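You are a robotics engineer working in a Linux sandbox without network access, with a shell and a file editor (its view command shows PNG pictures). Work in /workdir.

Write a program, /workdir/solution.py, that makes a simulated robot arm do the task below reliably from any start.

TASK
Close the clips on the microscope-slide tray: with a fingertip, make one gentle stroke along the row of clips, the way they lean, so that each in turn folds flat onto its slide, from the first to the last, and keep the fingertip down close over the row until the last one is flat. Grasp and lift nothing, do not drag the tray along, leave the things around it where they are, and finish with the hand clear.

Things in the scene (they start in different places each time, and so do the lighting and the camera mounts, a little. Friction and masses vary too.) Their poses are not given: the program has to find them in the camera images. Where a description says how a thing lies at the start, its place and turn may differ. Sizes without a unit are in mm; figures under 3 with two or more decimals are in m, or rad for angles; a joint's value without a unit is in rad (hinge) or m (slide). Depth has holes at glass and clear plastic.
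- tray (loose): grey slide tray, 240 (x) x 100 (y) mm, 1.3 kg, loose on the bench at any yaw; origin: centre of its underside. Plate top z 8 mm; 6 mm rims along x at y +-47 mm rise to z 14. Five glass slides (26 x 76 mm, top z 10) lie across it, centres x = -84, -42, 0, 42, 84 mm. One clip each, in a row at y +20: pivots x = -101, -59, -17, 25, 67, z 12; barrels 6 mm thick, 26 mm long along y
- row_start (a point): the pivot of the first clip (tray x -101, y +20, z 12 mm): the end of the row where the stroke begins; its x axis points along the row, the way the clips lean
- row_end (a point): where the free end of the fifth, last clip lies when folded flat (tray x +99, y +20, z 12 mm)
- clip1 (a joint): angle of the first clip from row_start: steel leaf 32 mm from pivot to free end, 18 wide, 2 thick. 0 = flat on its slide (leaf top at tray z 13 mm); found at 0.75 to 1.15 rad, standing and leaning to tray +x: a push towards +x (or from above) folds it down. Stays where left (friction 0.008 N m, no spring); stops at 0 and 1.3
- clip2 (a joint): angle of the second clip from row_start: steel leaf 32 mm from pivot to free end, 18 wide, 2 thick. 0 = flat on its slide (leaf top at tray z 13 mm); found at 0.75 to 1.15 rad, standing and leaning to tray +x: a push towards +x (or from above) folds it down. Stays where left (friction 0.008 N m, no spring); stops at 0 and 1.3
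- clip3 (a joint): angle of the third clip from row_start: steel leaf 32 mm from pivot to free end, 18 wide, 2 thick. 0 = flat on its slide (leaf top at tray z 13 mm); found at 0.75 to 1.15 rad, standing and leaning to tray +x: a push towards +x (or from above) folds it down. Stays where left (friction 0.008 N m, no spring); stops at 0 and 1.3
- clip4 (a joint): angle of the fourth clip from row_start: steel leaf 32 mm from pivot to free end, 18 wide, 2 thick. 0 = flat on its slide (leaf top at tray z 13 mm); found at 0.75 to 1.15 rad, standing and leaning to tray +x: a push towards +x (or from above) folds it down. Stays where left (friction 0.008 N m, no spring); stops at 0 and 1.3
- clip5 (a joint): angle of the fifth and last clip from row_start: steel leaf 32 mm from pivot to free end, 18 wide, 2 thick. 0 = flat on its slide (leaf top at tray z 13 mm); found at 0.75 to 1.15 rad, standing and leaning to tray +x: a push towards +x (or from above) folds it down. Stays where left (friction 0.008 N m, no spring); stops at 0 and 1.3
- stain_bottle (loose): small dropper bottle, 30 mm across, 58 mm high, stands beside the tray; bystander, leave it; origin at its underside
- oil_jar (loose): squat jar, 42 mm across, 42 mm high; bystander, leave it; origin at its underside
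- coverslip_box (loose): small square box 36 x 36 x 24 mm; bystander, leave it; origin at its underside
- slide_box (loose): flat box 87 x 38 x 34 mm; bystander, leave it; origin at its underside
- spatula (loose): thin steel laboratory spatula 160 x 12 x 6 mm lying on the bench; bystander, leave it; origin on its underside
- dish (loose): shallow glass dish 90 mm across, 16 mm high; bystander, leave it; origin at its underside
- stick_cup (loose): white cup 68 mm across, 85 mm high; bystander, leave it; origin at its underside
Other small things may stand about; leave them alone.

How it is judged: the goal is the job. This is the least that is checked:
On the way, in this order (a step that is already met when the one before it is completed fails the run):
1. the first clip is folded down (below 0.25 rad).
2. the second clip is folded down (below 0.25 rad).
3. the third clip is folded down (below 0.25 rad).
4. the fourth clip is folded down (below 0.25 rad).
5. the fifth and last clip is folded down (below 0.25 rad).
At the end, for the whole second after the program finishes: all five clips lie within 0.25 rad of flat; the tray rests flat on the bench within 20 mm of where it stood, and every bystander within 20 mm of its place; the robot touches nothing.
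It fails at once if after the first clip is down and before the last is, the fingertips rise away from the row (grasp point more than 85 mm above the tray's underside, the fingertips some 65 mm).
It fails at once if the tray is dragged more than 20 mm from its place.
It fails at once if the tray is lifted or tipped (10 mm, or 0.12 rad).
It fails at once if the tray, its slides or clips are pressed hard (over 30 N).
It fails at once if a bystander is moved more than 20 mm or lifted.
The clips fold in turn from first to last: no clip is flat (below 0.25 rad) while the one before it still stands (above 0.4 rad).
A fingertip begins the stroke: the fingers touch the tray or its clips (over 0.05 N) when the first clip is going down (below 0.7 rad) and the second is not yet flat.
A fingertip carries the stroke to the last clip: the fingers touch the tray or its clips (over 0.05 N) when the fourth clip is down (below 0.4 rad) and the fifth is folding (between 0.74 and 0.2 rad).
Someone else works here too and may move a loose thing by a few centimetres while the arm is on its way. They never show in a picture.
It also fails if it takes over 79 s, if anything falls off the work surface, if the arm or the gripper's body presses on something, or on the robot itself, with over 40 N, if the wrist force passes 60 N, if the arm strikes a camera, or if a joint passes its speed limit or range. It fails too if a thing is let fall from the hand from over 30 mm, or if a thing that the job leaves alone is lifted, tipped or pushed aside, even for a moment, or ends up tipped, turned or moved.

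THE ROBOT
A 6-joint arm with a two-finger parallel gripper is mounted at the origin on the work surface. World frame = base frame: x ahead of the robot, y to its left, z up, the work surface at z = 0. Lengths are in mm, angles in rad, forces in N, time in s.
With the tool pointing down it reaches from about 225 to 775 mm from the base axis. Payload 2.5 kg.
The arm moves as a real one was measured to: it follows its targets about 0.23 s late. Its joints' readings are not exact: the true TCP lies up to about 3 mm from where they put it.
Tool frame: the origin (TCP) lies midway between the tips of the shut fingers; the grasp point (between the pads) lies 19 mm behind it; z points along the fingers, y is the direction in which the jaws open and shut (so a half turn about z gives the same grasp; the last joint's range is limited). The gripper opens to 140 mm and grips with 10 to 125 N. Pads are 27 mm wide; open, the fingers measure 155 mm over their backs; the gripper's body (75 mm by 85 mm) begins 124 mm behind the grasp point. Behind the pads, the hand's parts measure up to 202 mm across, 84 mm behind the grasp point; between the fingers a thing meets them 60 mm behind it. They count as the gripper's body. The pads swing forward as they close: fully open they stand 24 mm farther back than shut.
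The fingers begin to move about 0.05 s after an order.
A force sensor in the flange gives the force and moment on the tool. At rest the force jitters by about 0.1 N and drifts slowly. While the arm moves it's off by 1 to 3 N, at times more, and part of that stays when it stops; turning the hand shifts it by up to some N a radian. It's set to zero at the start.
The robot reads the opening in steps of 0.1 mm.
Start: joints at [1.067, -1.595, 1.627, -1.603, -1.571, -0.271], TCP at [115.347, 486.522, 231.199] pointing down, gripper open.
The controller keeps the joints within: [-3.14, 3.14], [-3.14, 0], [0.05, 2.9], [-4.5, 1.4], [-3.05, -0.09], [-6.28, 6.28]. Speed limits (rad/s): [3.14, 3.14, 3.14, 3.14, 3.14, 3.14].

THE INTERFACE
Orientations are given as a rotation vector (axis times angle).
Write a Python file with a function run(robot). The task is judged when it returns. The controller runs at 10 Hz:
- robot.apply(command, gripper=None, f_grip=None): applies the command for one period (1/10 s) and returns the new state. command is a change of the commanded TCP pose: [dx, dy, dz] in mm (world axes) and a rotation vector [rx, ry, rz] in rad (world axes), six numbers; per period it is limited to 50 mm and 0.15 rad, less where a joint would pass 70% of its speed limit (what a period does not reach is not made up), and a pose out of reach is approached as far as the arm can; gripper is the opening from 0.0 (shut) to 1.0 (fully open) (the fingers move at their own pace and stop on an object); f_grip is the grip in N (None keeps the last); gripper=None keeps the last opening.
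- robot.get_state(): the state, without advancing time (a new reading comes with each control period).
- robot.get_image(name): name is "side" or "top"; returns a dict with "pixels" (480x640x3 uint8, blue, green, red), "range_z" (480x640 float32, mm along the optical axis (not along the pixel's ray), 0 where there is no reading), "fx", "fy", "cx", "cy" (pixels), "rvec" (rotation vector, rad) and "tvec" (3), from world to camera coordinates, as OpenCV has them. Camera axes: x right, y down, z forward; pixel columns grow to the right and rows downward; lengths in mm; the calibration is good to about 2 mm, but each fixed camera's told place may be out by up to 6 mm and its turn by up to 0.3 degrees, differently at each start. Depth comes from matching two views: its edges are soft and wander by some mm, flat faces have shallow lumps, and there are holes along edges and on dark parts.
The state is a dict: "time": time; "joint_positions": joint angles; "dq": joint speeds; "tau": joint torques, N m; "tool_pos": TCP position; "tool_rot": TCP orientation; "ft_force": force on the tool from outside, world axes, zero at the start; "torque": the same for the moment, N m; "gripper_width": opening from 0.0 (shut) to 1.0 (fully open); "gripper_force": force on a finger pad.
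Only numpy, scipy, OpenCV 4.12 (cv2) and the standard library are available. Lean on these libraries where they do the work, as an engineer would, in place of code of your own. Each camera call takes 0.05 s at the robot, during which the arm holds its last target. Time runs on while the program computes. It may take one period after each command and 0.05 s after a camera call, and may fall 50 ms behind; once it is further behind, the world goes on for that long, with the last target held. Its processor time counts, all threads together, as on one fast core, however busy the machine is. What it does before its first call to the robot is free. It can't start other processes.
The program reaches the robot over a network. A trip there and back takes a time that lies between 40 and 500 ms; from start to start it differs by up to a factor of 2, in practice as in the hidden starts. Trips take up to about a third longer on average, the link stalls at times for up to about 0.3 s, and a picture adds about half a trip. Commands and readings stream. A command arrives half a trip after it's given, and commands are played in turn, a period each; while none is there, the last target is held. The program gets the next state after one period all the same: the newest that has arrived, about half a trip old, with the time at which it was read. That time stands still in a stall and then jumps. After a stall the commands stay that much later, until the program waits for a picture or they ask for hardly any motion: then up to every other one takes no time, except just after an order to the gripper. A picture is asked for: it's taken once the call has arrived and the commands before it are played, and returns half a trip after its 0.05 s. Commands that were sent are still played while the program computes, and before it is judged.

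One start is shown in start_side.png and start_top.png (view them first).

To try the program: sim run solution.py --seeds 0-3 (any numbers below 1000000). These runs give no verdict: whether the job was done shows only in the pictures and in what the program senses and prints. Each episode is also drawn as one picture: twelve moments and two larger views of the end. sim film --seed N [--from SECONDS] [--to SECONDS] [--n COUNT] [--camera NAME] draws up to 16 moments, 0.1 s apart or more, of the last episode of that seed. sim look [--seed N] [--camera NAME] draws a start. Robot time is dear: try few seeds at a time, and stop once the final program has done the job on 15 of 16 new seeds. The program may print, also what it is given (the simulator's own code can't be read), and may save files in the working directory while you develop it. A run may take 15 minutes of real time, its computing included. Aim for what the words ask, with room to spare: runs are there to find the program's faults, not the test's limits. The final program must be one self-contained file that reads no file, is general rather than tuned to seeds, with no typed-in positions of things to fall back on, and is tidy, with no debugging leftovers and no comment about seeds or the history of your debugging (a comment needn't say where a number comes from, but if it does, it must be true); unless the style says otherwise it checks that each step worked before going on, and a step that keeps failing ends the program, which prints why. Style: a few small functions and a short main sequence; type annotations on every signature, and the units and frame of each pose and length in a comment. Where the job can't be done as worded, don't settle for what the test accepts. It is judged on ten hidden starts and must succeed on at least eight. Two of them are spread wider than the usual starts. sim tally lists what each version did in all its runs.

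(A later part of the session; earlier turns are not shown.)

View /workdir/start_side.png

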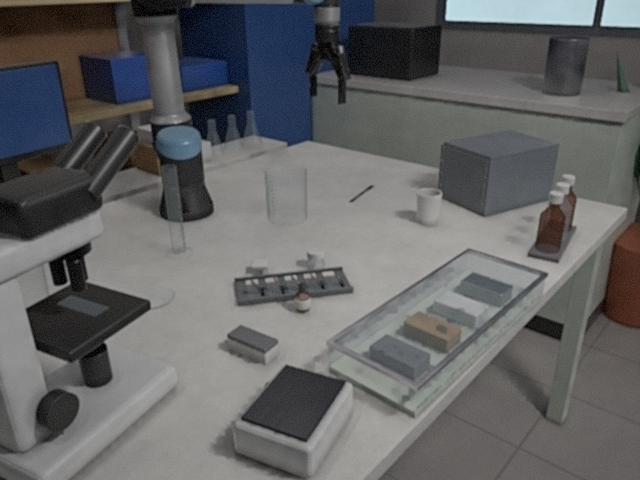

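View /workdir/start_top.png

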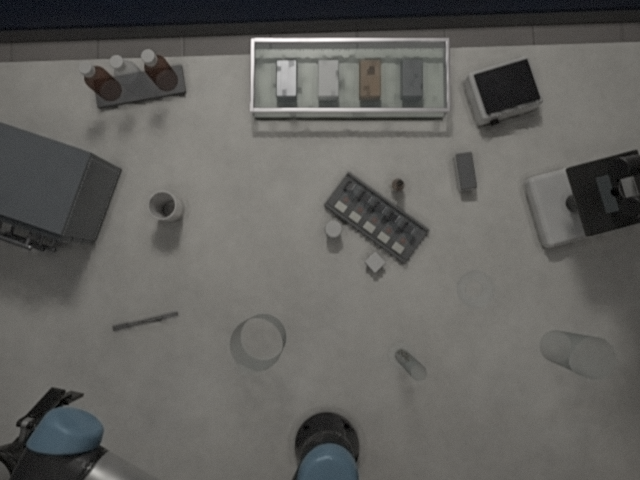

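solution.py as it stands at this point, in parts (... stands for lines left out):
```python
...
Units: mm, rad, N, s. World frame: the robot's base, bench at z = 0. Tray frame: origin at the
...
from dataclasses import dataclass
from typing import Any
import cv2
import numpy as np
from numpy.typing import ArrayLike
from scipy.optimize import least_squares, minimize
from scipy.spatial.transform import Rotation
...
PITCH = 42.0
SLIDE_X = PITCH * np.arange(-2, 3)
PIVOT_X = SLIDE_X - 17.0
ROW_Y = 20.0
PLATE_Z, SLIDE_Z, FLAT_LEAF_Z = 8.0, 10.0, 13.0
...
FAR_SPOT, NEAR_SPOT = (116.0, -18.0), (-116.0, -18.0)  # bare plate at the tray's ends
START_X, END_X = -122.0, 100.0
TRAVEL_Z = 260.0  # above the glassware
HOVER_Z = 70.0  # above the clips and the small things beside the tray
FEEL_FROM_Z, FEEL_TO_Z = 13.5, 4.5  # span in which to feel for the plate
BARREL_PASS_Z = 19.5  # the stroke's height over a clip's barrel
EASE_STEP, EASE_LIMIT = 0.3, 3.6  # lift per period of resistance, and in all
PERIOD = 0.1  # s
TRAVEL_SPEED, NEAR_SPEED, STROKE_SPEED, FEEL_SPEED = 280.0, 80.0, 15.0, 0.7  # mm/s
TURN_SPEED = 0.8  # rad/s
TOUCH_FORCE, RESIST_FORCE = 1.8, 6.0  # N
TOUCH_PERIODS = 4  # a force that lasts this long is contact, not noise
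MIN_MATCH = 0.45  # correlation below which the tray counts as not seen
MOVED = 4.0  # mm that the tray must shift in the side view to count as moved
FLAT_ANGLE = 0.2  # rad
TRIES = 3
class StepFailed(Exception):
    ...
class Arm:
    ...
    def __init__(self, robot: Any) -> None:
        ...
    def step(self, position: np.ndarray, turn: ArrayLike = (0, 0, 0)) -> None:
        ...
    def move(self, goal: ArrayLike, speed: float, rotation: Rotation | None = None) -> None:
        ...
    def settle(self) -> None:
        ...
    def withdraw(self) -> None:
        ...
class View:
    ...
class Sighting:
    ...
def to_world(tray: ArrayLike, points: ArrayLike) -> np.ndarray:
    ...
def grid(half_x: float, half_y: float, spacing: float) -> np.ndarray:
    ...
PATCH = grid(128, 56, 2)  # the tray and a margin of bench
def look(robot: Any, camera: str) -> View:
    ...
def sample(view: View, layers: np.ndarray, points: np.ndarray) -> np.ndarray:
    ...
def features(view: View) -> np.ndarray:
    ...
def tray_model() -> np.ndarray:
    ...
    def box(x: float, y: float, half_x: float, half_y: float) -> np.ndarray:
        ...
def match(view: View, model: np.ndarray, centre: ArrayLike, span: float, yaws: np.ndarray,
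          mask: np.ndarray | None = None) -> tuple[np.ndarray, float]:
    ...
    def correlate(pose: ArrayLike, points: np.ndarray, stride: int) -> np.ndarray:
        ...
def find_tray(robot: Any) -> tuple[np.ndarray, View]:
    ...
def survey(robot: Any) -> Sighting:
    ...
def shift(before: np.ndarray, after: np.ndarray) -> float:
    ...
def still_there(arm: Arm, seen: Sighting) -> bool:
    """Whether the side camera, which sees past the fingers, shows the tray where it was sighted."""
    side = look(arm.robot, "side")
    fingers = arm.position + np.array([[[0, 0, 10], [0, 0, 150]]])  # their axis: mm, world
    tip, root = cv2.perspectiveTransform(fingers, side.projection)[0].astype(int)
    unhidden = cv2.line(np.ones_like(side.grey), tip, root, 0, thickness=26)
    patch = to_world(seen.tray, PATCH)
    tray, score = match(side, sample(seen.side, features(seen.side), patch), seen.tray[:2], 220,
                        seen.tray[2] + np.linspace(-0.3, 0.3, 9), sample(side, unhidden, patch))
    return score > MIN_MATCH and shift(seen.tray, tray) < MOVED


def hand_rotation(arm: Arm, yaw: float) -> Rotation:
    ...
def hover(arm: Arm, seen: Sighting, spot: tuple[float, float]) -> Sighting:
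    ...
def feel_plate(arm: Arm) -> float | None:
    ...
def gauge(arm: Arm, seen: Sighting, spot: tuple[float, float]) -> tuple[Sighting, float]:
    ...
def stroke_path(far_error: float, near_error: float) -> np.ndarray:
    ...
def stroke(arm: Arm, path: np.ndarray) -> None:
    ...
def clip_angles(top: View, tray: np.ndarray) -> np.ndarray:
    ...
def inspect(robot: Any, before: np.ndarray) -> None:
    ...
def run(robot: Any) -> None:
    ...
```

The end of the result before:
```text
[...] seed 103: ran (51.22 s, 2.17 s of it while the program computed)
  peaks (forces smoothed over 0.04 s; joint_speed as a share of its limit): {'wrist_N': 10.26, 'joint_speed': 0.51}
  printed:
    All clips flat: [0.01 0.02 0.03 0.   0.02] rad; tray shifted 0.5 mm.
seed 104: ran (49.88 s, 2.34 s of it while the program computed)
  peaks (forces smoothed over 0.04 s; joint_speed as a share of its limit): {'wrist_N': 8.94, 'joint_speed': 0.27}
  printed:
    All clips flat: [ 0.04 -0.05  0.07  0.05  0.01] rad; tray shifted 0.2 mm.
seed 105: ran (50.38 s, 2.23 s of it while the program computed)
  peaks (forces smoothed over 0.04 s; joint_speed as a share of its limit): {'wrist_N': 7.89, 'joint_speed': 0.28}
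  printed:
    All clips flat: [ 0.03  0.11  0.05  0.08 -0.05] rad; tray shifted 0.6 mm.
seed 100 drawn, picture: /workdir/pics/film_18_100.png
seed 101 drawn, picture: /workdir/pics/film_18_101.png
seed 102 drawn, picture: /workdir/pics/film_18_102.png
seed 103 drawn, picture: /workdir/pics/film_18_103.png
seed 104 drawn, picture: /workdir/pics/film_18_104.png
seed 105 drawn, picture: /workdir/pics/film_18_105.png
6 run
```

```bash
cd /workdir; cat solution.py > inj.py; cat >> inj.py <<'E'

_run=run
def run(robot):
    n=[0]
    class R:
        get_state=staticmethod(robot.get_state); apply=staticmethod(robot.apply)
        def get_image(s,c):
            i=dict(robot.get_image(c)); n[0]+=1
            if n[0]<=2: i['tvec']=i['tvec']+Rotation.from_rotvec(i['rvec']).apply([22.,-20,0])
            return i
    _run(R())
E
sim run inj.py --seeds 0; sim run solution.py --seeds 106-115
```

```text
seed 0: ran (62.58 s, 3.29 s of it while the program computed)
  peaks (forces smoothed over 0.04 s; joint_speed as a share of its limit): {'wrist_N': 9.08, 'joint_speed': 0.34}
  printed:
    The tray seems to have been moved: looking again.
    All clips flat: [0.06 0.07 0.04 0.05 0.02] rad; tray shifted 0.4 mm.
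seed 0 drawn, picture: /workdir/pics/film_19_0.png
1 run
seed 106: ran (52.24 s, 2.08 s of it while the program computed)
  peaks (forces smoothed over 0.04 s; joint_speed as a share of its limit): {'wrist_N': 9.54, 'joint_speed': 0.53}
  printed:
    All clips flat: [ 0.02 -0.03  0.03 -0.06 -0.03] rad; tray shifted 0.8 mm.
seed 107: ran (63.18 s, 3.25 s of it while the program computed)
  peaks (forces smoothed over 0.04 s; joint_speed as a share of its limit): {'wrist_N': 9.57, 'joint_speed': 0.31}
  printed:
    The tray seems to have been moved: looking again.
    All clips flat: [ 0.02 -0.07 -0.02 -0.05  0.1 ] rad; tray shifted 1.0 mm.
seed 108: ran (50.52 s, 2.15 s of it while the program computed)
  peaks (forces smoothed over 0.04 s; joint_speed as a share of its limit): {'wrist_N': 10.7, 'joint_speed': 0.29}
  printed:
    All clips flat: [ 0.01  0.03 -0.03  0.04 -0.06] rad; tray shifted 0.5 mm.
seed 109: ran (51.42 s, 2.12 s of it while the program computed)
  peaks (forces smoothed over 0.04 s; joint_speed as a share of its limit): {'wrist_N': 8.05, 'joint_speed': 0.29}
  printed:
    All clips flat: [ 0.01  0.08  0.04 -0.06  0.05] rad; tray shifted 1.0 mm.
seed 110: ran (58.03 s, 3.15 s of it while the program computed)
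  peaks (forces smoothed over 0.04 s; joint_speed as a share of its limit): {'wrist_N': 9.4, 'joint_speed': 0.29}
  printed:
    The tray seems to have been moved: looking again.
    All clips flat: [-0.04  0.02  0.01 -0.03  0.01] rad; tray shifted 0.4 mm.
seed 111: ran (52.6 s, 2.23 s of it while the program computed)
  peaks (forces smoothed over 0.04 s; joint_speed as a share of its limit): {'wrist_N': 8.33, 'joint_speed': 0.36}
  printed:
    All clips flat: [ 0.07  0.07  0.04 -0.07 -0.02] rad; tray shifted 0.5 mm.
seed 112: ran (51.23 s, 2.16 s of it while the program computed)
  peaks (forces smoothed over 0.04 s; joint_speed as a share of its limit): {'wrist_N': 8.28, 'joint_speed': 0.25}
  printed:
    All clips flat: [-0.02 -0.05 -0.03  0.02 -0.02] rad; tray shifted 0.8 mm.
seed 113: ran (51.68 s, 2.17 s of it while the program computed)
  peaks (forces smoothed over 0.04 s; joint_speed as a share of its limit): {'wrist_N': 13.11, 'joint_speed': 0.37}
  printed:
    All clips flat: [ 0.01  0.05  0.03 -0.06 -0.04] rad; tray shifted 0.6 mm.
seed 114: ran (50.41 s, 2.23 s of it while the program computed)
  peaks (forces smoothed over 0.04 s; joint_speed as a share of its limit): {'wrist_N': 6.82, 'joint_speed': 0.56}
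  printed:
    All clips flat: [ 0.02  0.01 -0.04 -0.    0.  ] rad; tray shifted 0.4 mm.
seed 115: ran (49.2 s, 2.26 s of it while the program computed)
  peaks (forces smoothed over 0.04 s; joint_speed as a share of its limit): {'wrist_N': 7.54, 'joint_speed': 0.26}
  printed:
    All clips flat: [ 0.06  0.02 -0.05  0.01  0.06] rad; tray shifted 0.8 mm.
seed 106 drawn, picture: /workdir/pics/film_29_106.png
seed 107 drawn, picture: /workdir/pics/film_29_107.png
seed 108 drawn, picture: /workdir/pics/film_29_108.png
seed 109 drawn, picture: /workdir/pics/film_29_109.png
seed 110 drawn, picture: /workdir/pics/film_29_110.png
seed 111 drawn, picture: /workdir/pics/film_29_111.png
seed 112 drawn, picture: /workdir/pics/film_29_112.png
seed 113 drawn, picture: /workdir/pics/film_29_113.png
seed 114 drawn, picture: /workdir/pics/film_29_114.png
seed 115 drawn, picture: /workdir/pics/film_29_115.png
10 run
```

```bash
cd /workdir; python3 - <<'E'
import cv2,glob,numpy as np
o=[]
for s in range(100,116):
    im=cv2.imread(glob.glob(f'pics/film_*_{s}.png')[0]); a=im[:225,:300]; b=im[450:675,900:1200]
    d=cv2.convertScaleAbs(cv2.absdiff(a,b),alpha=5); cv2.putText(d,str(s),(5,215),0,.6,(0,255,255),1)
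    o.append(np.hstack([b,d]))
o+=[o[0]*0]*2
cv2.imwrite('a.png',np.vstack([np.hstack(o[i:i+3]) for i in range(0,18,3)]))
E
sim tally; sim film --seed 107 --from 39 --to 56 --n 16 --camera side; sed -n 1,45p solution.py; tail -20 solution.py
```

View /workdir/a.png

View /workdir/pics/film_29_107.png

View /workdir/pics/film_29_110.png

```text
version 1, cap.py: 6 runs, on seeds 0-5; peak wrist force 0 N, highest fall 0 mm, largest shift of a thing to be left alone 0 mm
version 2, exp.py: 2 runs, on seeds 0-1; peak wrist force 19 N, highest fall 0 mm, largest shift of a thing to be left alone 0 mm
version 3, dev.py: 4 runs, on seeds 2-5; peak wrist force 14 N, highest fall 0 mm, largest shift of a thing to be left alone 0 mm
version 4, solution.py as it stands: 16 runs, on seeds 100-115; peak wrist force 13 N, highest fall 0 mm, largest shift of a thing to be left alone 0 mm
version 5, inj.py: 1 runs, on seeds 0; peak wrist force 9 N, highest fall 0 mm, largest shift of a thing to be left alone 0 mm
picture: /workdir/pics/part_0_107.png
"""Fold the five clips of the slide tray flat with one stroke of the shut fingertips.

Units: mm, rad, N, s. World frame: the robot's base, bench at z = 0. Tray frame: origin at the
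centre of the tray's underside, x the way the clips lean. A tray pose is world (x, y, yaw).
"""
from dataclasses import dataclass
from typing import Any

import cv2
import numpy as np
from numpy.typing import ArrayLike
from scipy.optimize import least_squares, minimize
from scipy.spatial.transform import Rotation

# The tray (mm, tray frame).
PITCH = 42.0
SLIDE_X = PITCH * np.arange(-2, 3)
PIVOT_X = SLIDE_X - 17.0
ROW_Y = 20.0
PLATE_Z, SLIDE_Z, FLAT_LEAF_Z = 8.0, 10.0, 13.0

# The fingertip's path (mm, tray frame).
FAR_SPOT, NEAR_SPOT = (116.0, -18.0), (-116.0, -18.0)  # bare plate at the tray's ends
START_X, END_X = -122.0, 100.0
TRAVEL_Z = 260.0  # above the glassware
HOVER_Z = 70.0  # above the clips and the small things beside the tray
FEEL_FROM_Z, FEEL_TO_Z = 13.5, 4.5  # span in which to feel for the plate
BARREL_PASS_Z = 19.5  # the stroke's height over a clip's barrel
EASE_STEP, EASE_LIMIT = 0.3, 3.6  # lift per period of resistance, and in all

PERIOD = 0.1  # s
TRAVEL_SPEED, NEAR_SPEED, STROKE_SPEED, FEEL_SPEED = 280.0, 80.0, 15.0, 0.7  # mm/s
TURN_SPEED = 0.8  # rad/s
TOUCH_FORCE, RESIST_FORCE = 1.8, 6.0  # N
TOUCH_PERIODS = 4  # a force that lasts this long is contact, not noise
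MIN_MATCH = 0.45  # correlation below which the tray counts as not seen
MOVED = 4.0  # mm that the tray must shift in the side view to count as moved
FLAT_ANGLE = 0.2  # rad
TRIES = 3


class StepFailed(Exception):
    """A step did not work; the message says why."""


        angles = clip_angles(top, tray).round(2)
        if np.all(angles < FLAT_ANGLE):
            print(f"All clips flat: {angles} rad; tray shifted {shift(before, tray):.1f} mm.")
            return
    raise StepFailed(f"not every clip is seen flat after the stroke: {angles} rad")


def run(robot: Any) -> None:
    arm = Arm(robot)
    try:
        seen = survey(robot)
        seen, far_error = gauge(arm, seen, FAR_SPOT)
        seen, near_error = gauge(arm, seen, NEAR_SPOT)
        seen = hover(arm, seen, (START_X, ROW_Y))
        stroke(arm, to_world(seen.tray, stroke_path(far_error, near_error)))
        arm.withdraw()
        inspect(robot, seen.tray)
    except StepFailed as failure:
        print(f"Stopped: {failure}.")
        arm.withdraw()
```

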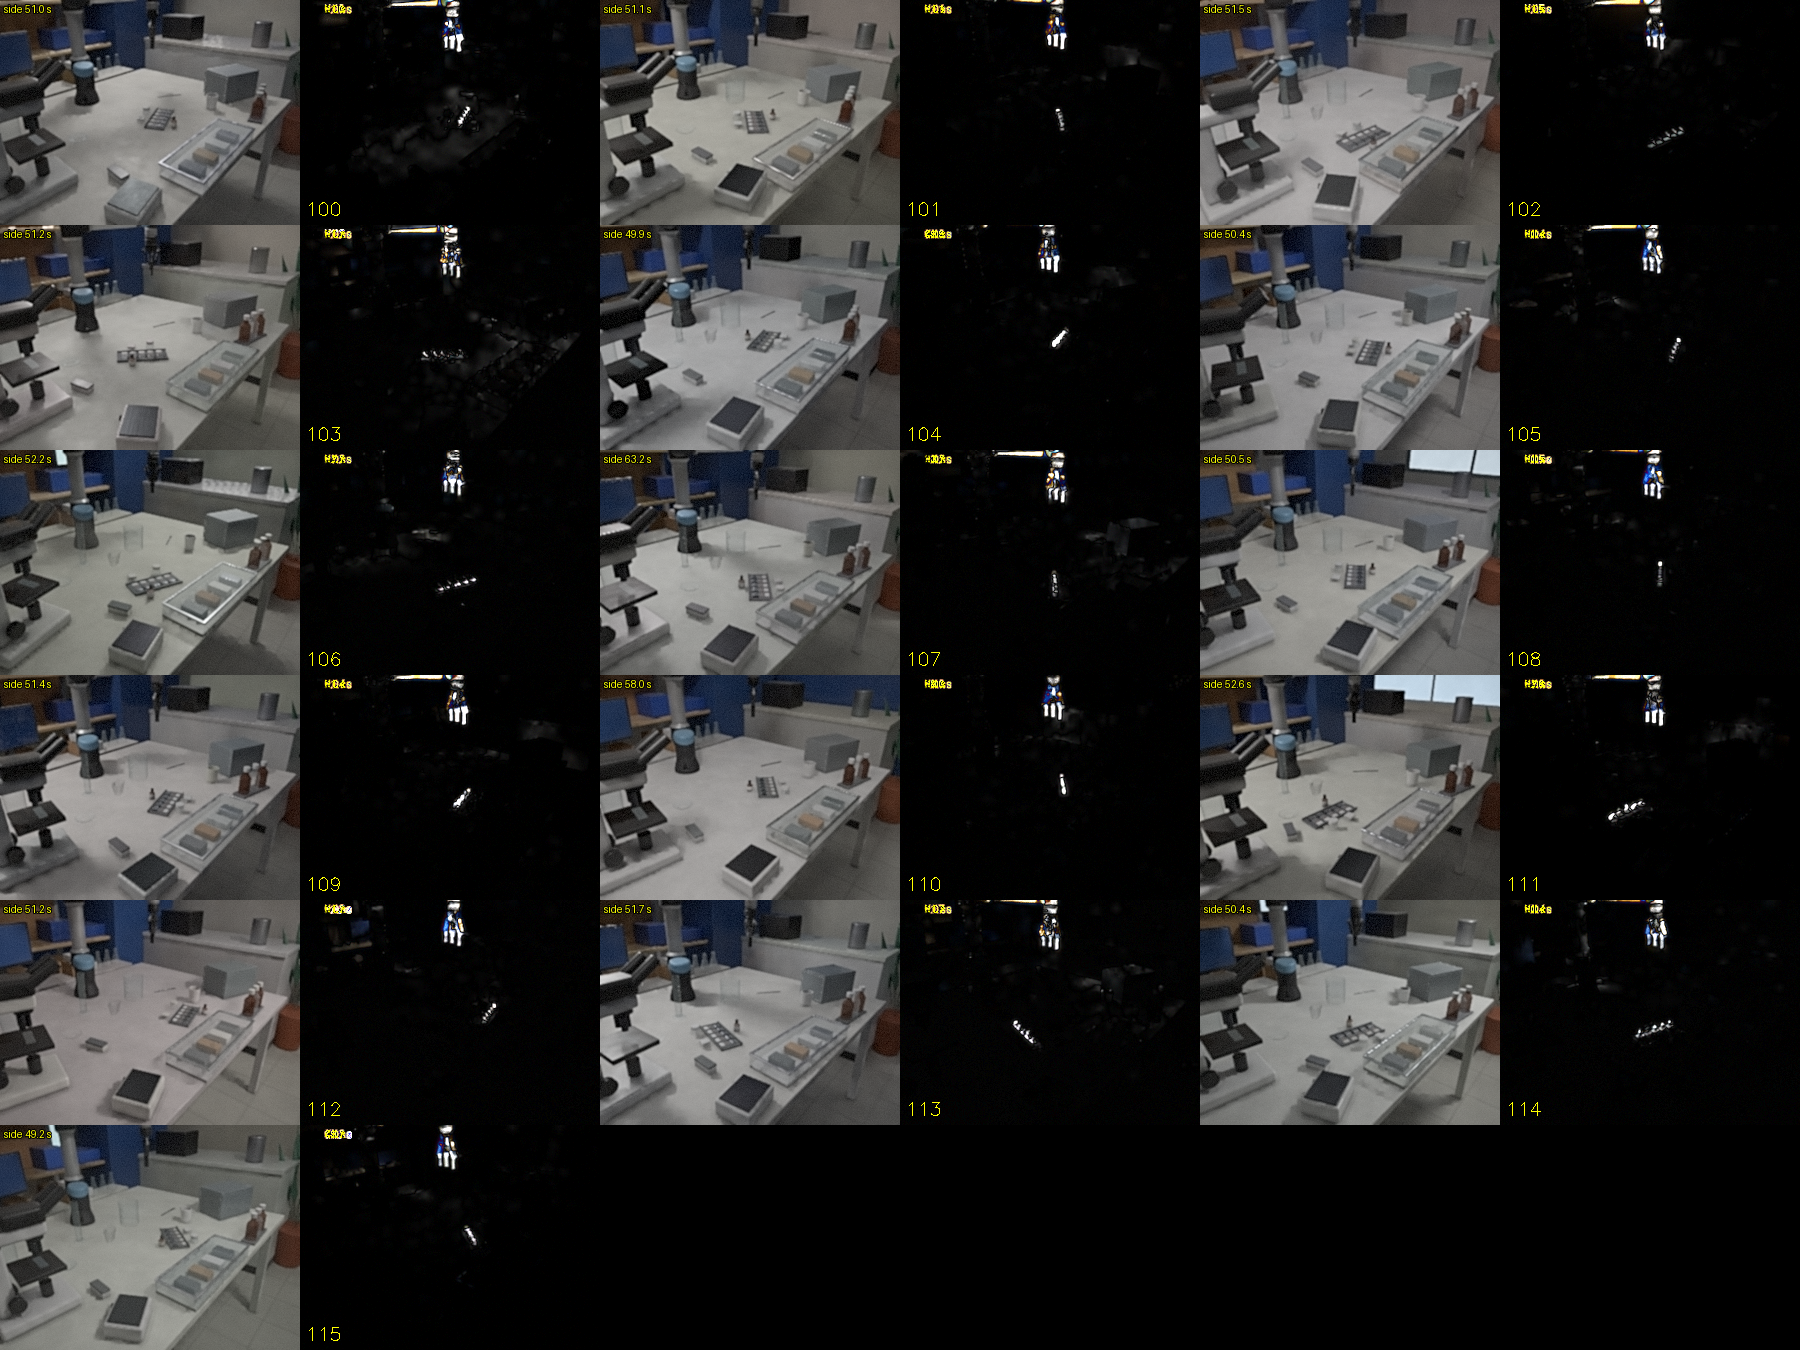

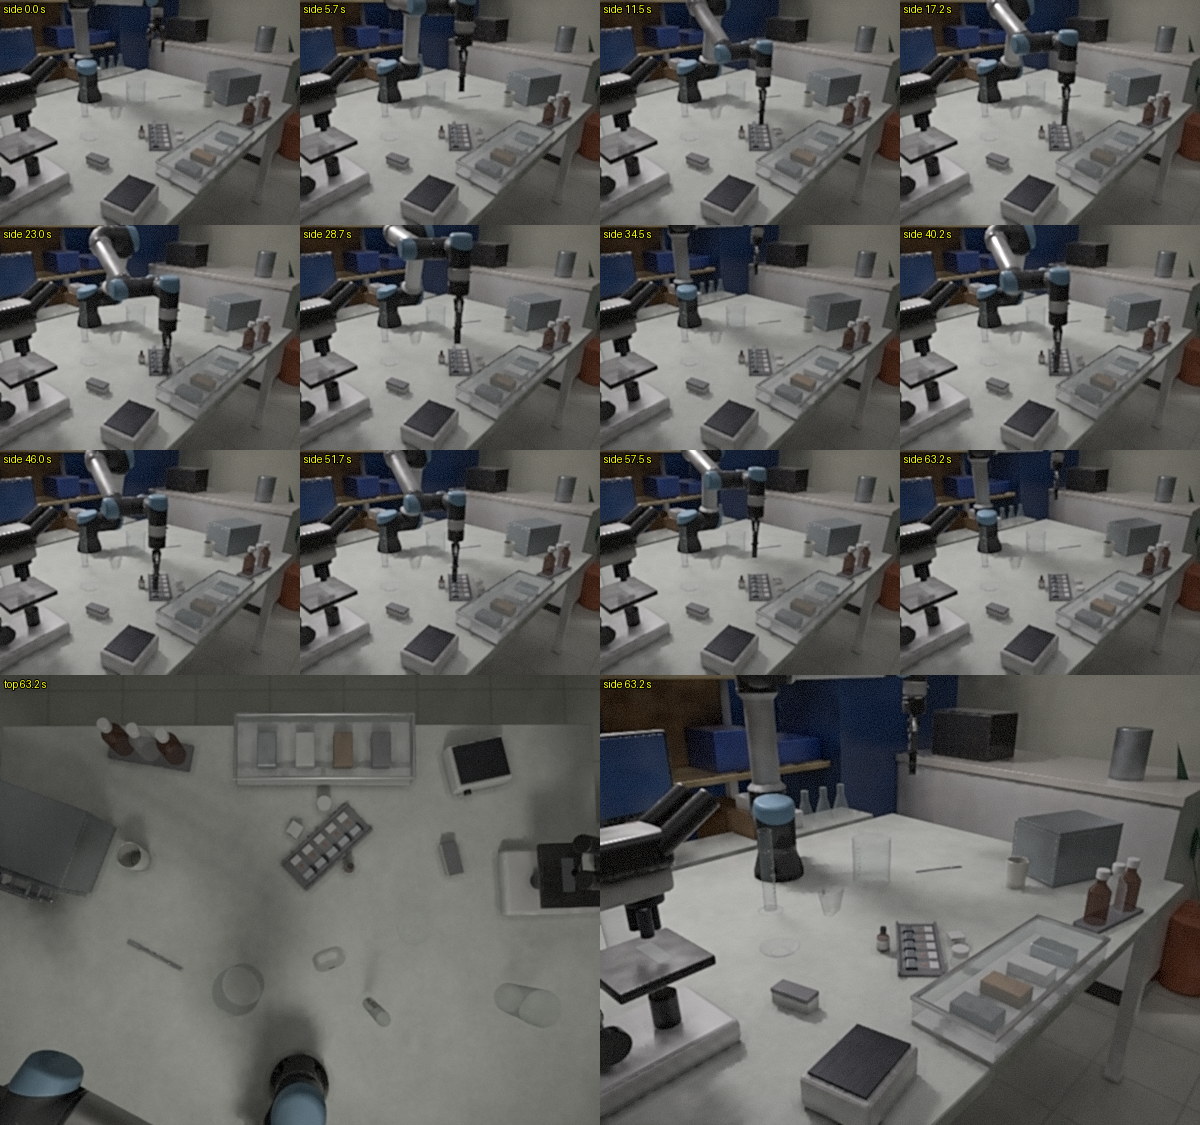

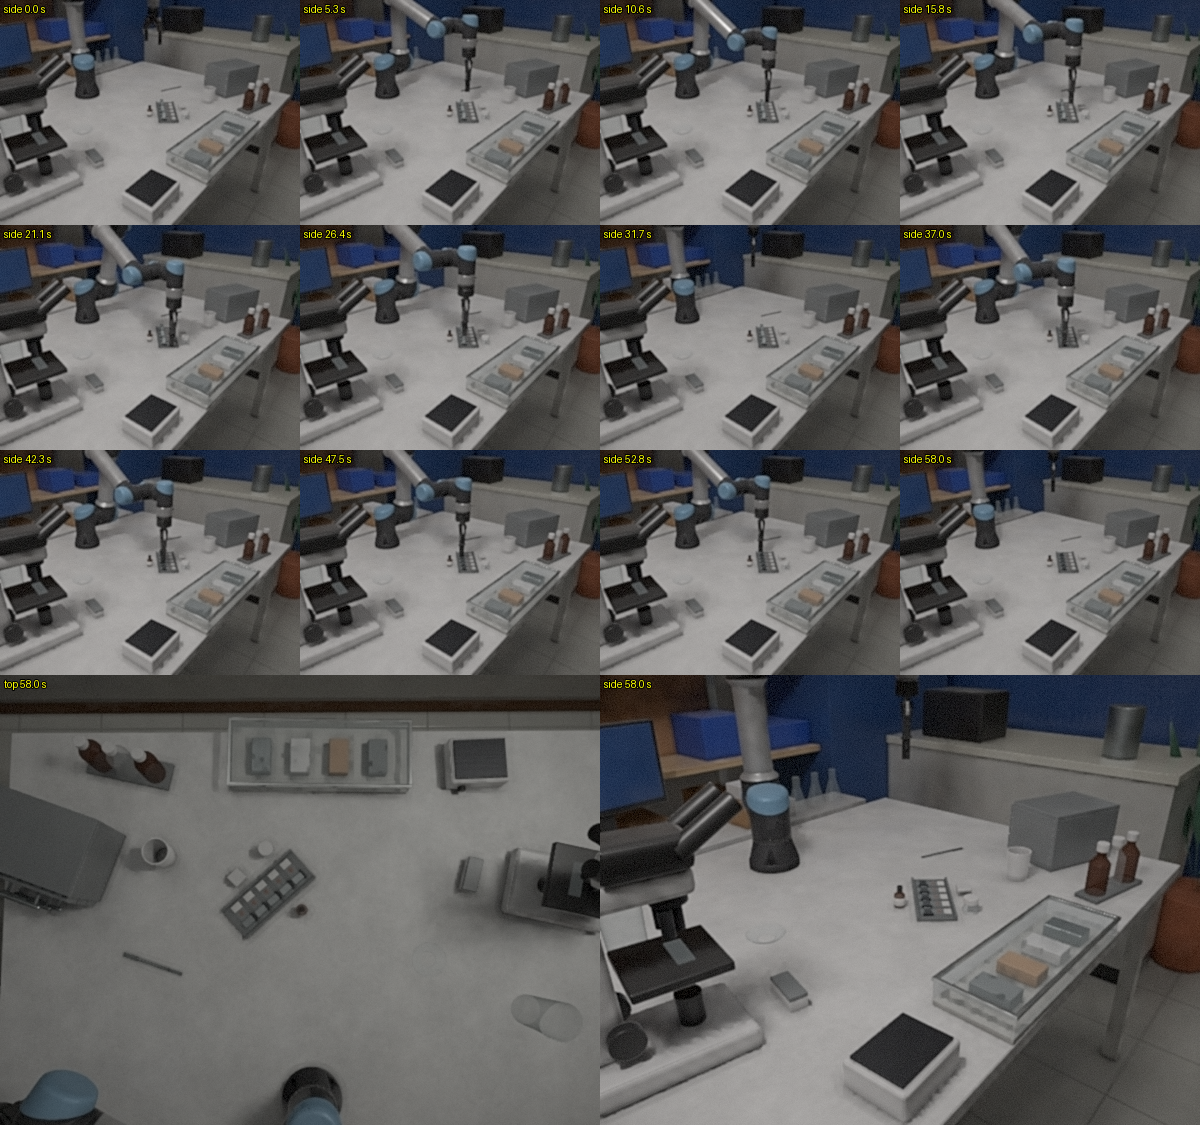

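```bash
cd /workdir; cp solution.py v4.py; cp solution.py fa.py; cat >> fa.py <<'E'

import pickle
def run(robot):
    I=[]; arm=Arm(robot)
    class R:
        def get_image(s,c): i=robot.get_image(c); I.append((c,arm.position,i)); return i
    seen=survey(R())
    arm.move(to_world(seen.tray,[0,0,TRAVEL_Z]),TRAVEL_SPEED,hand_rotation(arm,seen.tray[2]))
    arm.move(to_world(seen.tray,[*NEAR_SPOT,HOVER_Z]),TRAVEL_SPEED); R().get_image('side')
    arm.move(to_world(seen.tray,[*NEAR_SPOT,16]),NEAR_SPEED); arm.settle()
    arm.move(to_world(seen.tray,[*NEAR_SPOT,HOVER_Z]),NEAR_SPEED)
    arm.move(to_world(seen.tray,[START_X,ROW_Y,HOVER_Z]),TRAVEL_SPEED)
    for _ in range(4): R().get_image('side')
    pickle.dump((seen.tray,I),open('/workdir/data/f_%d.pkl'%seen.tray[0],'wb'))
E
sim run fa.py --seeds 107; sim run fa.py --seeds 110
cat > t5.py <<'E'
import solution as S, pickle, numpy as np, glob, cv2
from types import SimpleNamespace as N
m0=S.match; out=[]
def m(*a):
    r=m0(*a); print('  shift %.1f score %.2f'%(S.shift(tray,r[0]),r[1]),end=' ')
    g=S.sample(a[0],a[0].grey,S.to_world(tray,S.PATCH))*1.5; row.append(cv2.resize(np.dstack([g,g,g+60*(1-a[5])]),None,fx=2.8,fy=2.8)); return r
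S.match=m
for f in glob.glob('data/f_*'):
    tray,I=pickle.load(open(f,'rb')); row=[]
    seen=S.Sighting(tray,S.look(N(get_image=lambda n:I[0][2]),'side'))
    for c,p,i in I[2:]: print(S.still_there(N(robot=N(get_image=lambda n:i),position=p),seen))
    out.append(np.hstack(row))
cv2.imwrite('a.png',np.vstack(out).clip(0,255).astype('u1'))
E
python3 t5.py
```

View /workdir/a.png

View /workdir/pics/part_0_107.png

```text
seed 107: ran (13.54 s, 0.72 s of it while the program computed)
  peaks (forces smoothed over 0.04 s; joint_speed as a share of its limit): {'wrist_N': 1.72, 'joint_speed': 0.28}
seed 107 drawn, picture: /workdir/pics/film_30_107.png
1 run
seed 110: ran (10.86 s, 0.62 s of it while the program computed)
  peaks (forces smoothed over 0.04 s; joint_speed as a share of its limit): {'wrist_N': 1.09, 'joint_speed': 0.28}
seed 110 drawn, picture: /workdir/pics/film_31_110.png
1 run
  shift 0.7 score 0.95 True
  shift 6.3 score 0.77 False
  shift 0.5 score 0.95 True
  shift 0.5 score 0.95 True
  shift 0.2 score 0.96 True
  shift 0.9 score 0.96 True
  shift 4.7 score 0.82 False
  shift 0.9 score 0.91 True
  shift 1.3 score 0.91 True
  shift 0.8 score 0.91 True
```

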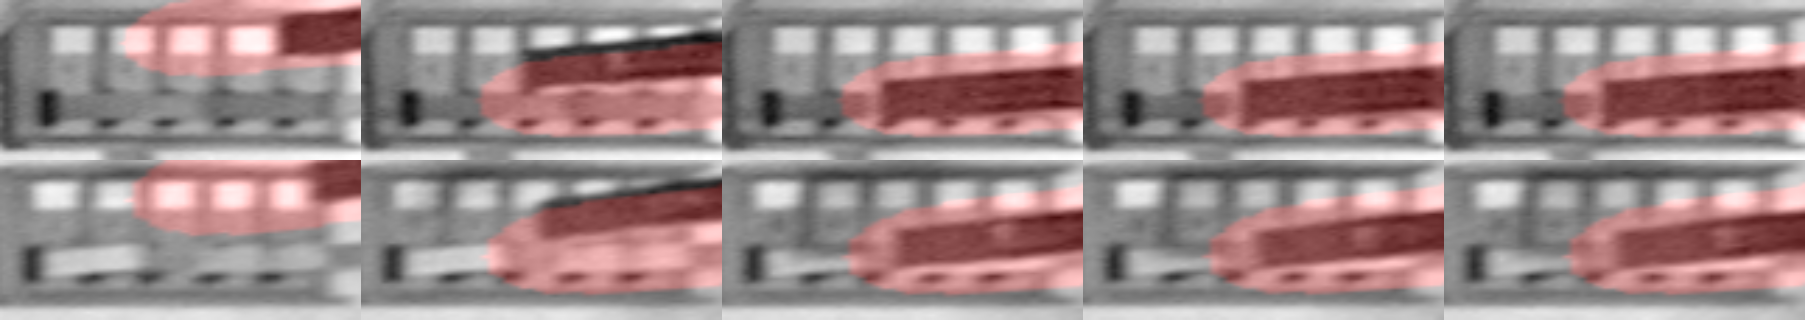

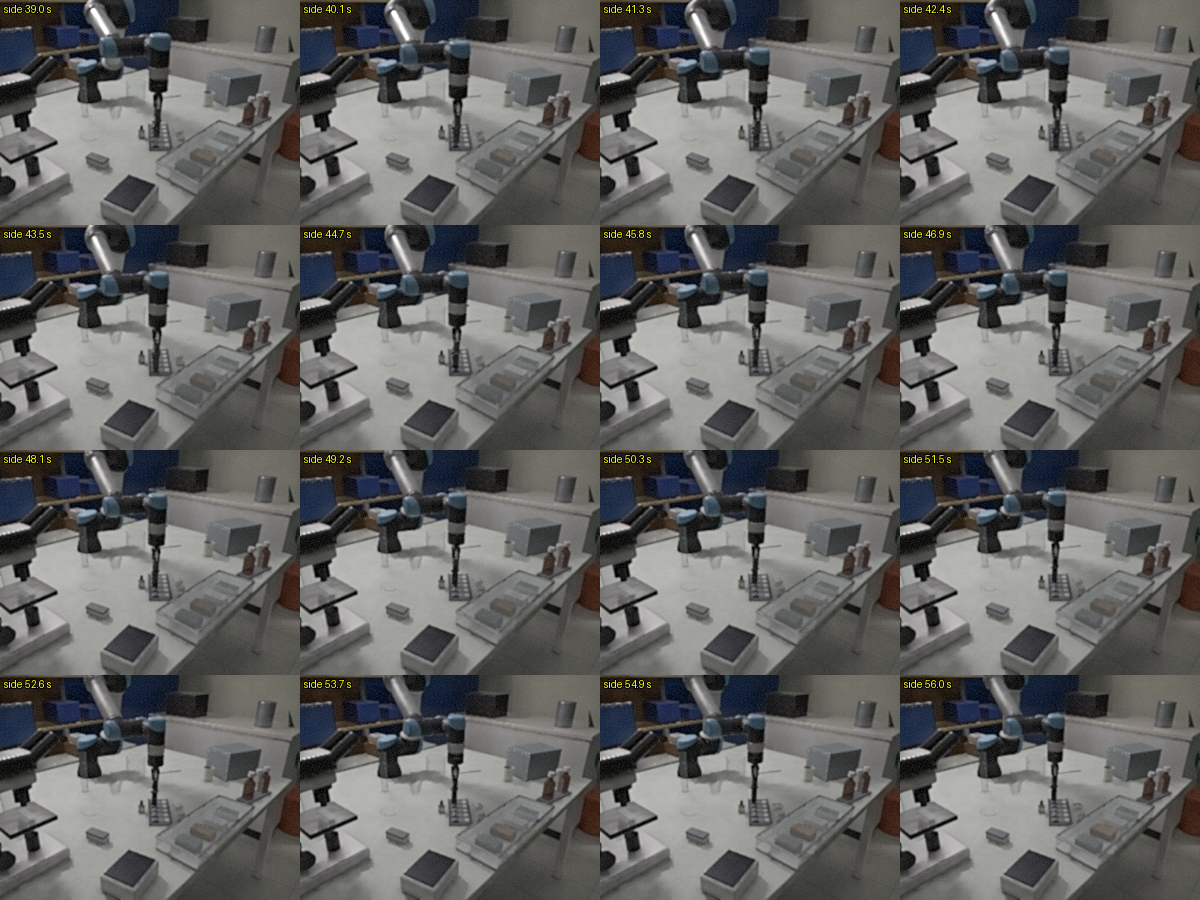

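```bash
cd /workdir; python3 - <<'E'
s=open('v4.py').read()
a='    side = look(arm.robot, "side")\n'
assert s.count(a)==1
open('solution.py','w').write(s.replace(a,'    arm.settle()  # the fingers are masked out at their commanded position\n'+a))
E
diff v4.py solution.py; sim run solution.py --seeds 107; sim run solution.py --seeds 200-207
```

```text
201a202
>     arm.settle()  # the fingers are masked out at their commanded position
seed 107: ran (54.58 s, 2.17 s of it while the program computed)
  peaks (forces smoothed over 0.04 s; joint_speed as a share of its limit): {'wrist_N': 9.68, 'joint_speed': 0.3}
  printed:
    All clips flat: [-0.03 -0.04 -0.    0.03  0.04] rad; tray shifted 0.6 mm.
seed 107 drawn, picture: /workdir/pics/film_32_107.png
1 run
seed 200: ran (52.83 s, 2.09 s of it while the program computed)
  peaks (forces smoothed over 0.04 s; joint_speed as a share of its limit): {'wrist_N': 10.06, 'joint_speed': 0.29}
  printed:
    All clips flat: [ 0.06  0.05 -0.01  0.03  0.05] rad; tray shifted 0.3 mm.
seed 201: ran (54.85 s, 2.23 s of it while the program computed)
  peaks (forces smoothed over 0.04 s; joint_speed as a share of its limit): {'wrist_N': 9.09, 'joint_speed': 0.55}
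  printed:
    All clips flat: [-0.01  0.01  0.06  0.03  0.09] rad; tray shifted 0.3 mm.
seed 202: ran (54.6 s, 2.19 s of it while the program computed)
  peaks (forces smoothed over 0.04 s; joint_speed as a share of its limit): {'wrist_N': 11.03, 'joint_speed': 0.57}
  printed:
    All clips flat: [-0.05  0.05  0.05 -0.02 -0.01] rad; tray shifted 0.6 mm.
seed 203: ran (53.54 s, 2.16 s of it while the program computed)
  peaks (forces smoothed over 0.04 s; joint_speed as a share of its limit): {'wrist_N': 11.36, 'joint_speed': 0.34}
  printed:
    All clips flat: [ 0.07  0.04 -0.01 -0.09 -0.08] rad; tray shifted 0.4 mm.
seed 204: ran (52.24 s, 2.23 s of it while the program computed)
  peaks (forces smoothed over 0.04 s; joint_speed as a share of its limit): {'wrist_N': 11.78, 'joint_speed': 0.37}
  printed:
    All clips flat: [ 0.02  0.07 -0.02 -0.02 -0.01] rad; tray shifted 0.5 mm.
seed 205: ran (53.36 s, 2.3 s of it while the program computed)
  peaks (forces smoothed over 0.04 s; joint_speed as a share of its limit): {'wrist_N': 8.29, 'joint_speed': 0.31}
  printed:
    All clips flat: [ 0.08 -0.06  0.04  0.04  0.01] rad; tray shifted 0.4 mm.
seed 206: ran (53.46 s, 2.27 s of it while the program computed)
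  peaks (forces smoothed over 0.04 s; joint_speed as a share of its limit): {'wrist_N': 15.94, 'joint_speed': 0.41}
  printed:
    All clips flat: [0.   0.05 0.03 0.11 0.11] rad; tray shifted 0.3 mm.
seed 207: ran (52.92 s, 2.21 s of it while the program computed)
  peaks (forces smoothed over 0.04 s; joint_speed as a share of its limit): {'wrist_N': 8.85, 'joint_speed': 0.51}
  printed:
    All clips flat: [ 0.08  0.    0.07  0.05 -0.04] rad; tray shifted 0.3 mm.
seed 200 drawn, picture: /workdir/pics/film_40_200.png
seed 201 drawn, picture: /workdir/pics/film_40_201.png
seed 202 drawn, picture: /workdir/pics/film_40_202.png
seed 203 drawn, picture: /workdir/pics/film_40_203.png
seed 204 drawn, picture: /workdir/pics/film_40_204.png
seed 205 drawn, picture: /workdir/pics/film_40_205.png
seed 206 drawn, picture: /workdir/pics/film_40_206.png
seed 207 drawn, picture: /workdir/pics/film_40_207.png
8 run
```

```bash
cd /workdir; sim run solution.py --seeds 208-215; sim tally; python3 - <<'E'
import cv2,glob,numpy as np
o=[]
for s in range(200,216):
    im=cv2.imread(glob.glob(f'pics/film_*_{s}.png')[0]); a=im[:225,:300]; b=im[450:675,900:1200]
    d=cv2.convertScaleAbs(cv2.absdiff(a,b),alpha=5); cv2.putText(d,str(s),(5,215),0,.6,(0,255,255),1)
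    o.append(np.hstack([b,d]))
o+=[o[0]*0]*2
cv2.imwrite('a.png',np.vstack([np.hstack(o[i:i+3]) for i in range(0,18,3)]))
E
```

View /workdir/a.png

```text
seed 208: ran (55.34 s, 2.23 s of it while the program computed)
  peaks (forces smoothed over 0.04 s; joint_speed as a share of its limit): {'wrist_N': 9.42, 'joint_speed': 0.34}
  printed:
    All clips flat: [-0.06  0.06  0.01 -0.04 -0.04] rad; tray shifted 1.0 mm.
seed 209: ran (52.28 s, 2.2 s of it while the program computed)
  peaks (forces smoothed over 0.04 s; joint_speed as a share of its limit): {'wrist_N': 10.77, 'joint_speed': 0.36}
  printed:
    All clips flat: [0.03 0.03 0.04 0.09 0.01] rad; tray shifted 0.4 mm.
seed 210: ran (54.16 s, 2.06 s of it while the program computed)
  peaks (forces smoothed over 0.04 s; joint_speed as a share of its limit): {'wrist_N': 10.78, 'joint_speed': 0.48}
  printed:
    All clips flat: [ 0.04  0.05  0.07 -0.01 -0.09] rad; tray shifted 0.3 mm.
seed 211: ran (53.62 s, 2.17 s of it while the program computed)
  peaks (forces smoothed over 0.04 s; joint_speed as a share of its limit): {'wrist_N': 7.91, 'joint_speed': 0.31}
  printed:
    All clips flat: [ 0.09 -0.05  0.02 -0.04 -0.04] rad; tray shifted 0.3 mm.
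seed 212: ran (52.58 s, 2.11 s of it while the program computed)
  peaks (forces smoothed over 0.04 s; joint_speed as a share of its limit): {'wrist_N': 9.05, 'joint_speed': 0.46}
  printed:
    All clips flat: [ 0.04  0.05  0.05 -0.02 -0.  ] rad; tray shifted 0.3 mm.
seed 213: ran (52.43 s, 2.22 s of it while the program computed)
  peaks (forces smoothed over 0.04 s; joint_speed as a share of its limit): {'wrist_N': 9.48, 'joint_speed': 0.47}
  printed:
    All clips flat: [-0.06 -0.    0.05 -0.    0.08] rad; tray shifted 0.5 mm.
seed 214: ran (51.42 s, 2.21 s of it while the program computed)
  peaks (forces smoothed over 0.04 s; joint_speed as a share of its limit): {'wrist_N': 7.36, 'joint_speed': 0.3}
  printed:
    All clips flat: [-0.03 -0.04  0.04  0.01 -0.02] rad; tray shifted 0.2 mm.
seed 215: ran (54.78 s, 2.23 s of it while the program computed)
  peaks (forces smoothed over 0.04 s; joint_speed as a share of its limit): {'wrist_N': 11.76, 'joint_speed': 0.36}
  printed:
    All clips flat: [-0.05 -0.01  0.02  0.02 -0.09] rad; tray shifted 0.7 mm.
seed 208 drawn, picture: /workdir/pics/film_48_208.png
seed 209 drawn, picture: /workdir/pics/film_48_209.png
seed 210 drawn, picture: /workdir/pics/film_48_210.png
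seed 211 drawn, picture: /workdir/pics/film_48_211.png
seed 212 drawn, picture: /workdir/pics/film_48_212.png
seed 213 drawn, picture: /workdir/pics/film_48_213.png
seed 214 drawn, picture: /workdir/pics/film_48_214.png
seed 215 drawn, picture: /workdir/pics/film_48_215.png
8 run
version 1, cap.py: 6 runs, on seeds 0-5; peak wrist force 0 N, highest fall 0 mm, largest shift of a thing to be left alone 0 mm
version 2, exp.py: 2 runs, on seeds 0-1; peak wrist force 19 N, highest fall 0 mm, largest shift of a thing to be left alone 0 mm
version 3, dev.py: 4 runs, on seeds 2-5; peak wrist force 14 N, highest fall 0 mm, largest shift of a thing to be left alone 0 mm
version 4, solution.py: 16 runs, on seeds 100-115; peak wrist force 13 N, highest fall 0 mm, largest shift of a thing to be left alone 0 mm
version 5, inj.py: 1 runs, on seeds 0; peak wrist force 9 N, highest fall 0 mm, largest shift of a thing to be left alone 0 mm
version 6, fa.py: 2 runs, on seeds 107,110; peak wrist force 2 N, highest fall 0 mm, largest shift of a thing to be left alone 0 mm
version 7, solution.py as it stands: 17 runs, on seeds 107,200-215; peak wrist force 16 N, highest fall 0 mm, largest shift of a thing to be left alone 0 mm
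```

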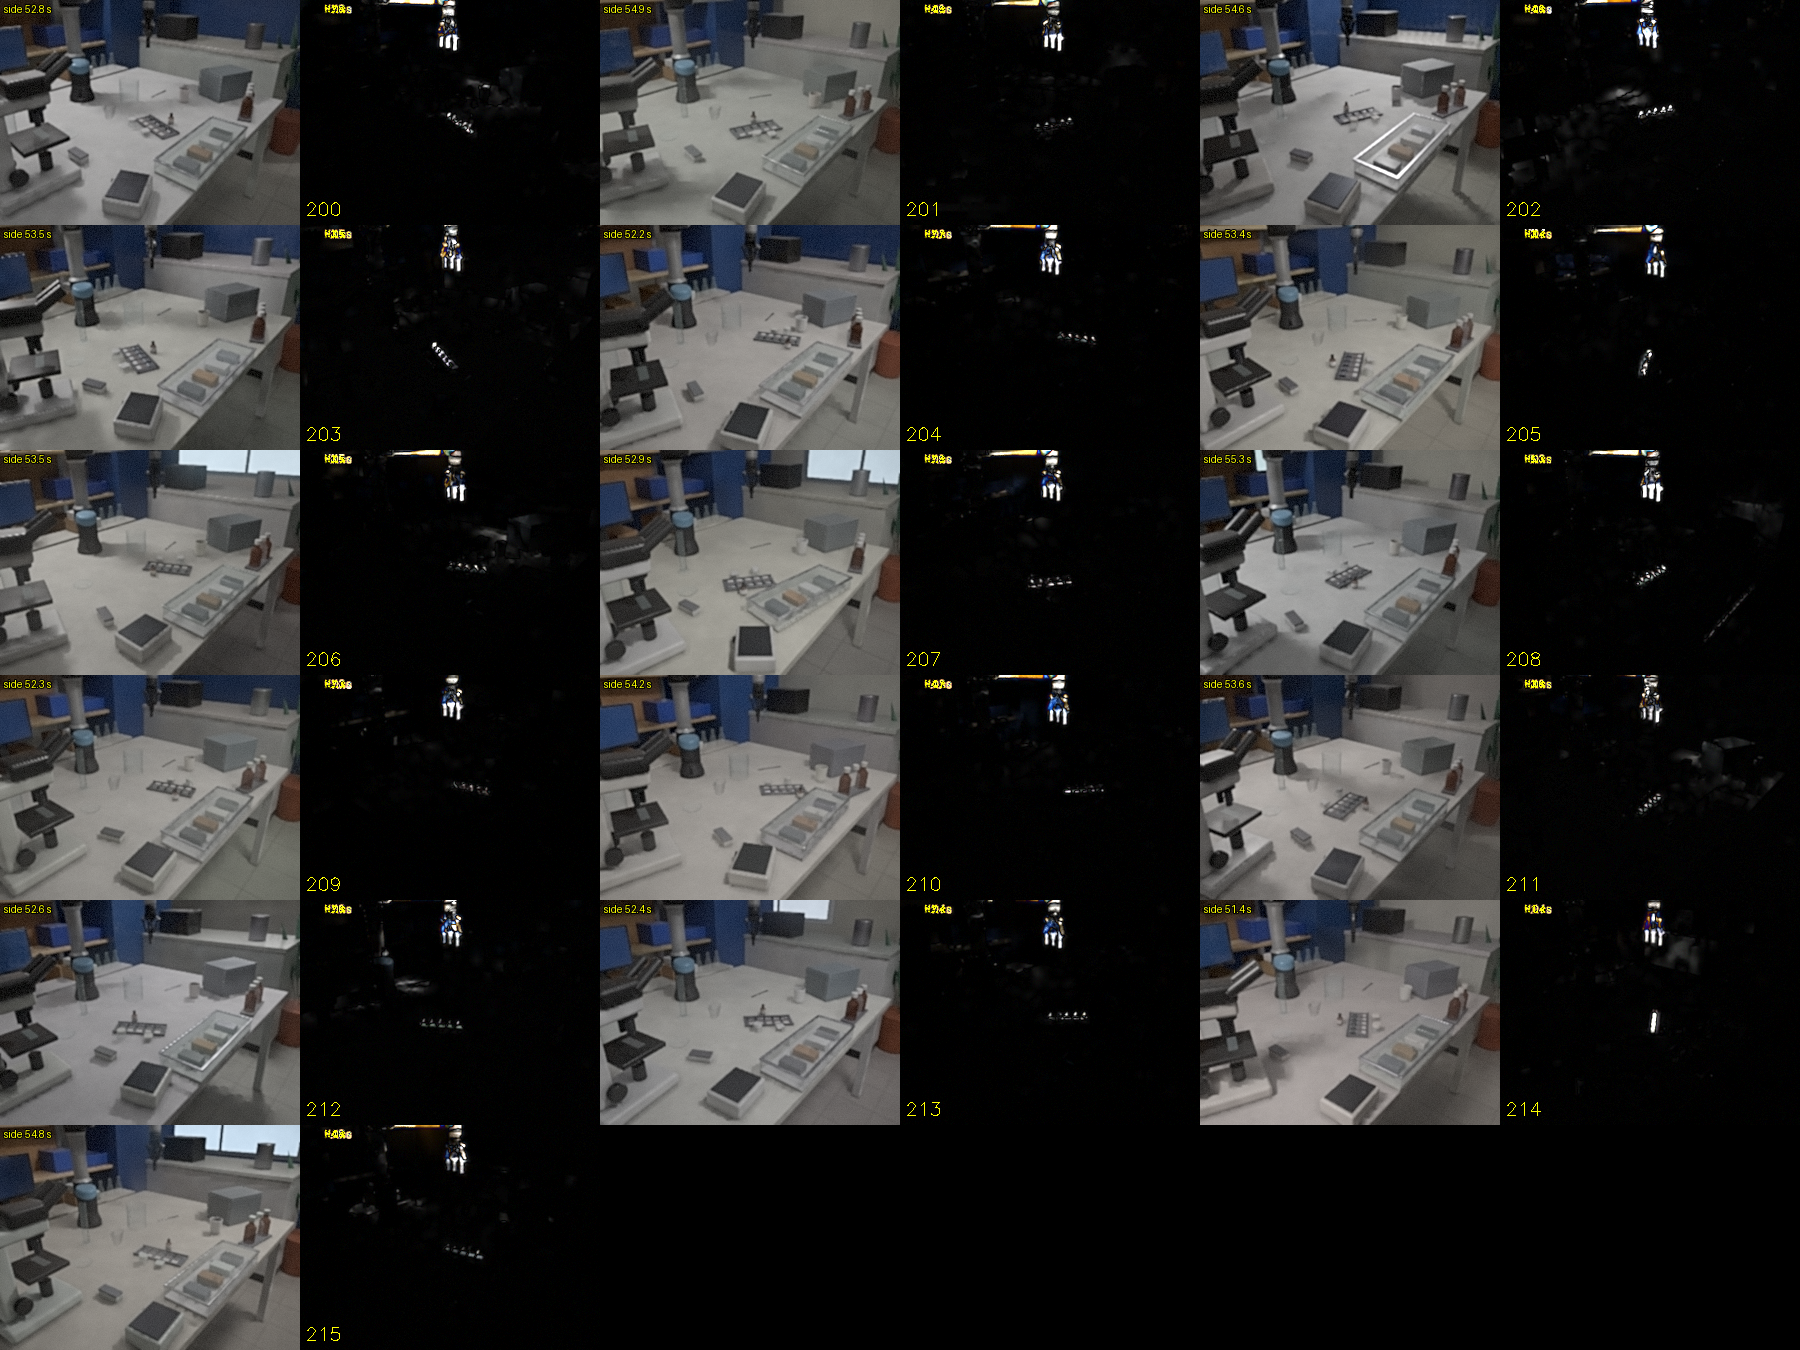

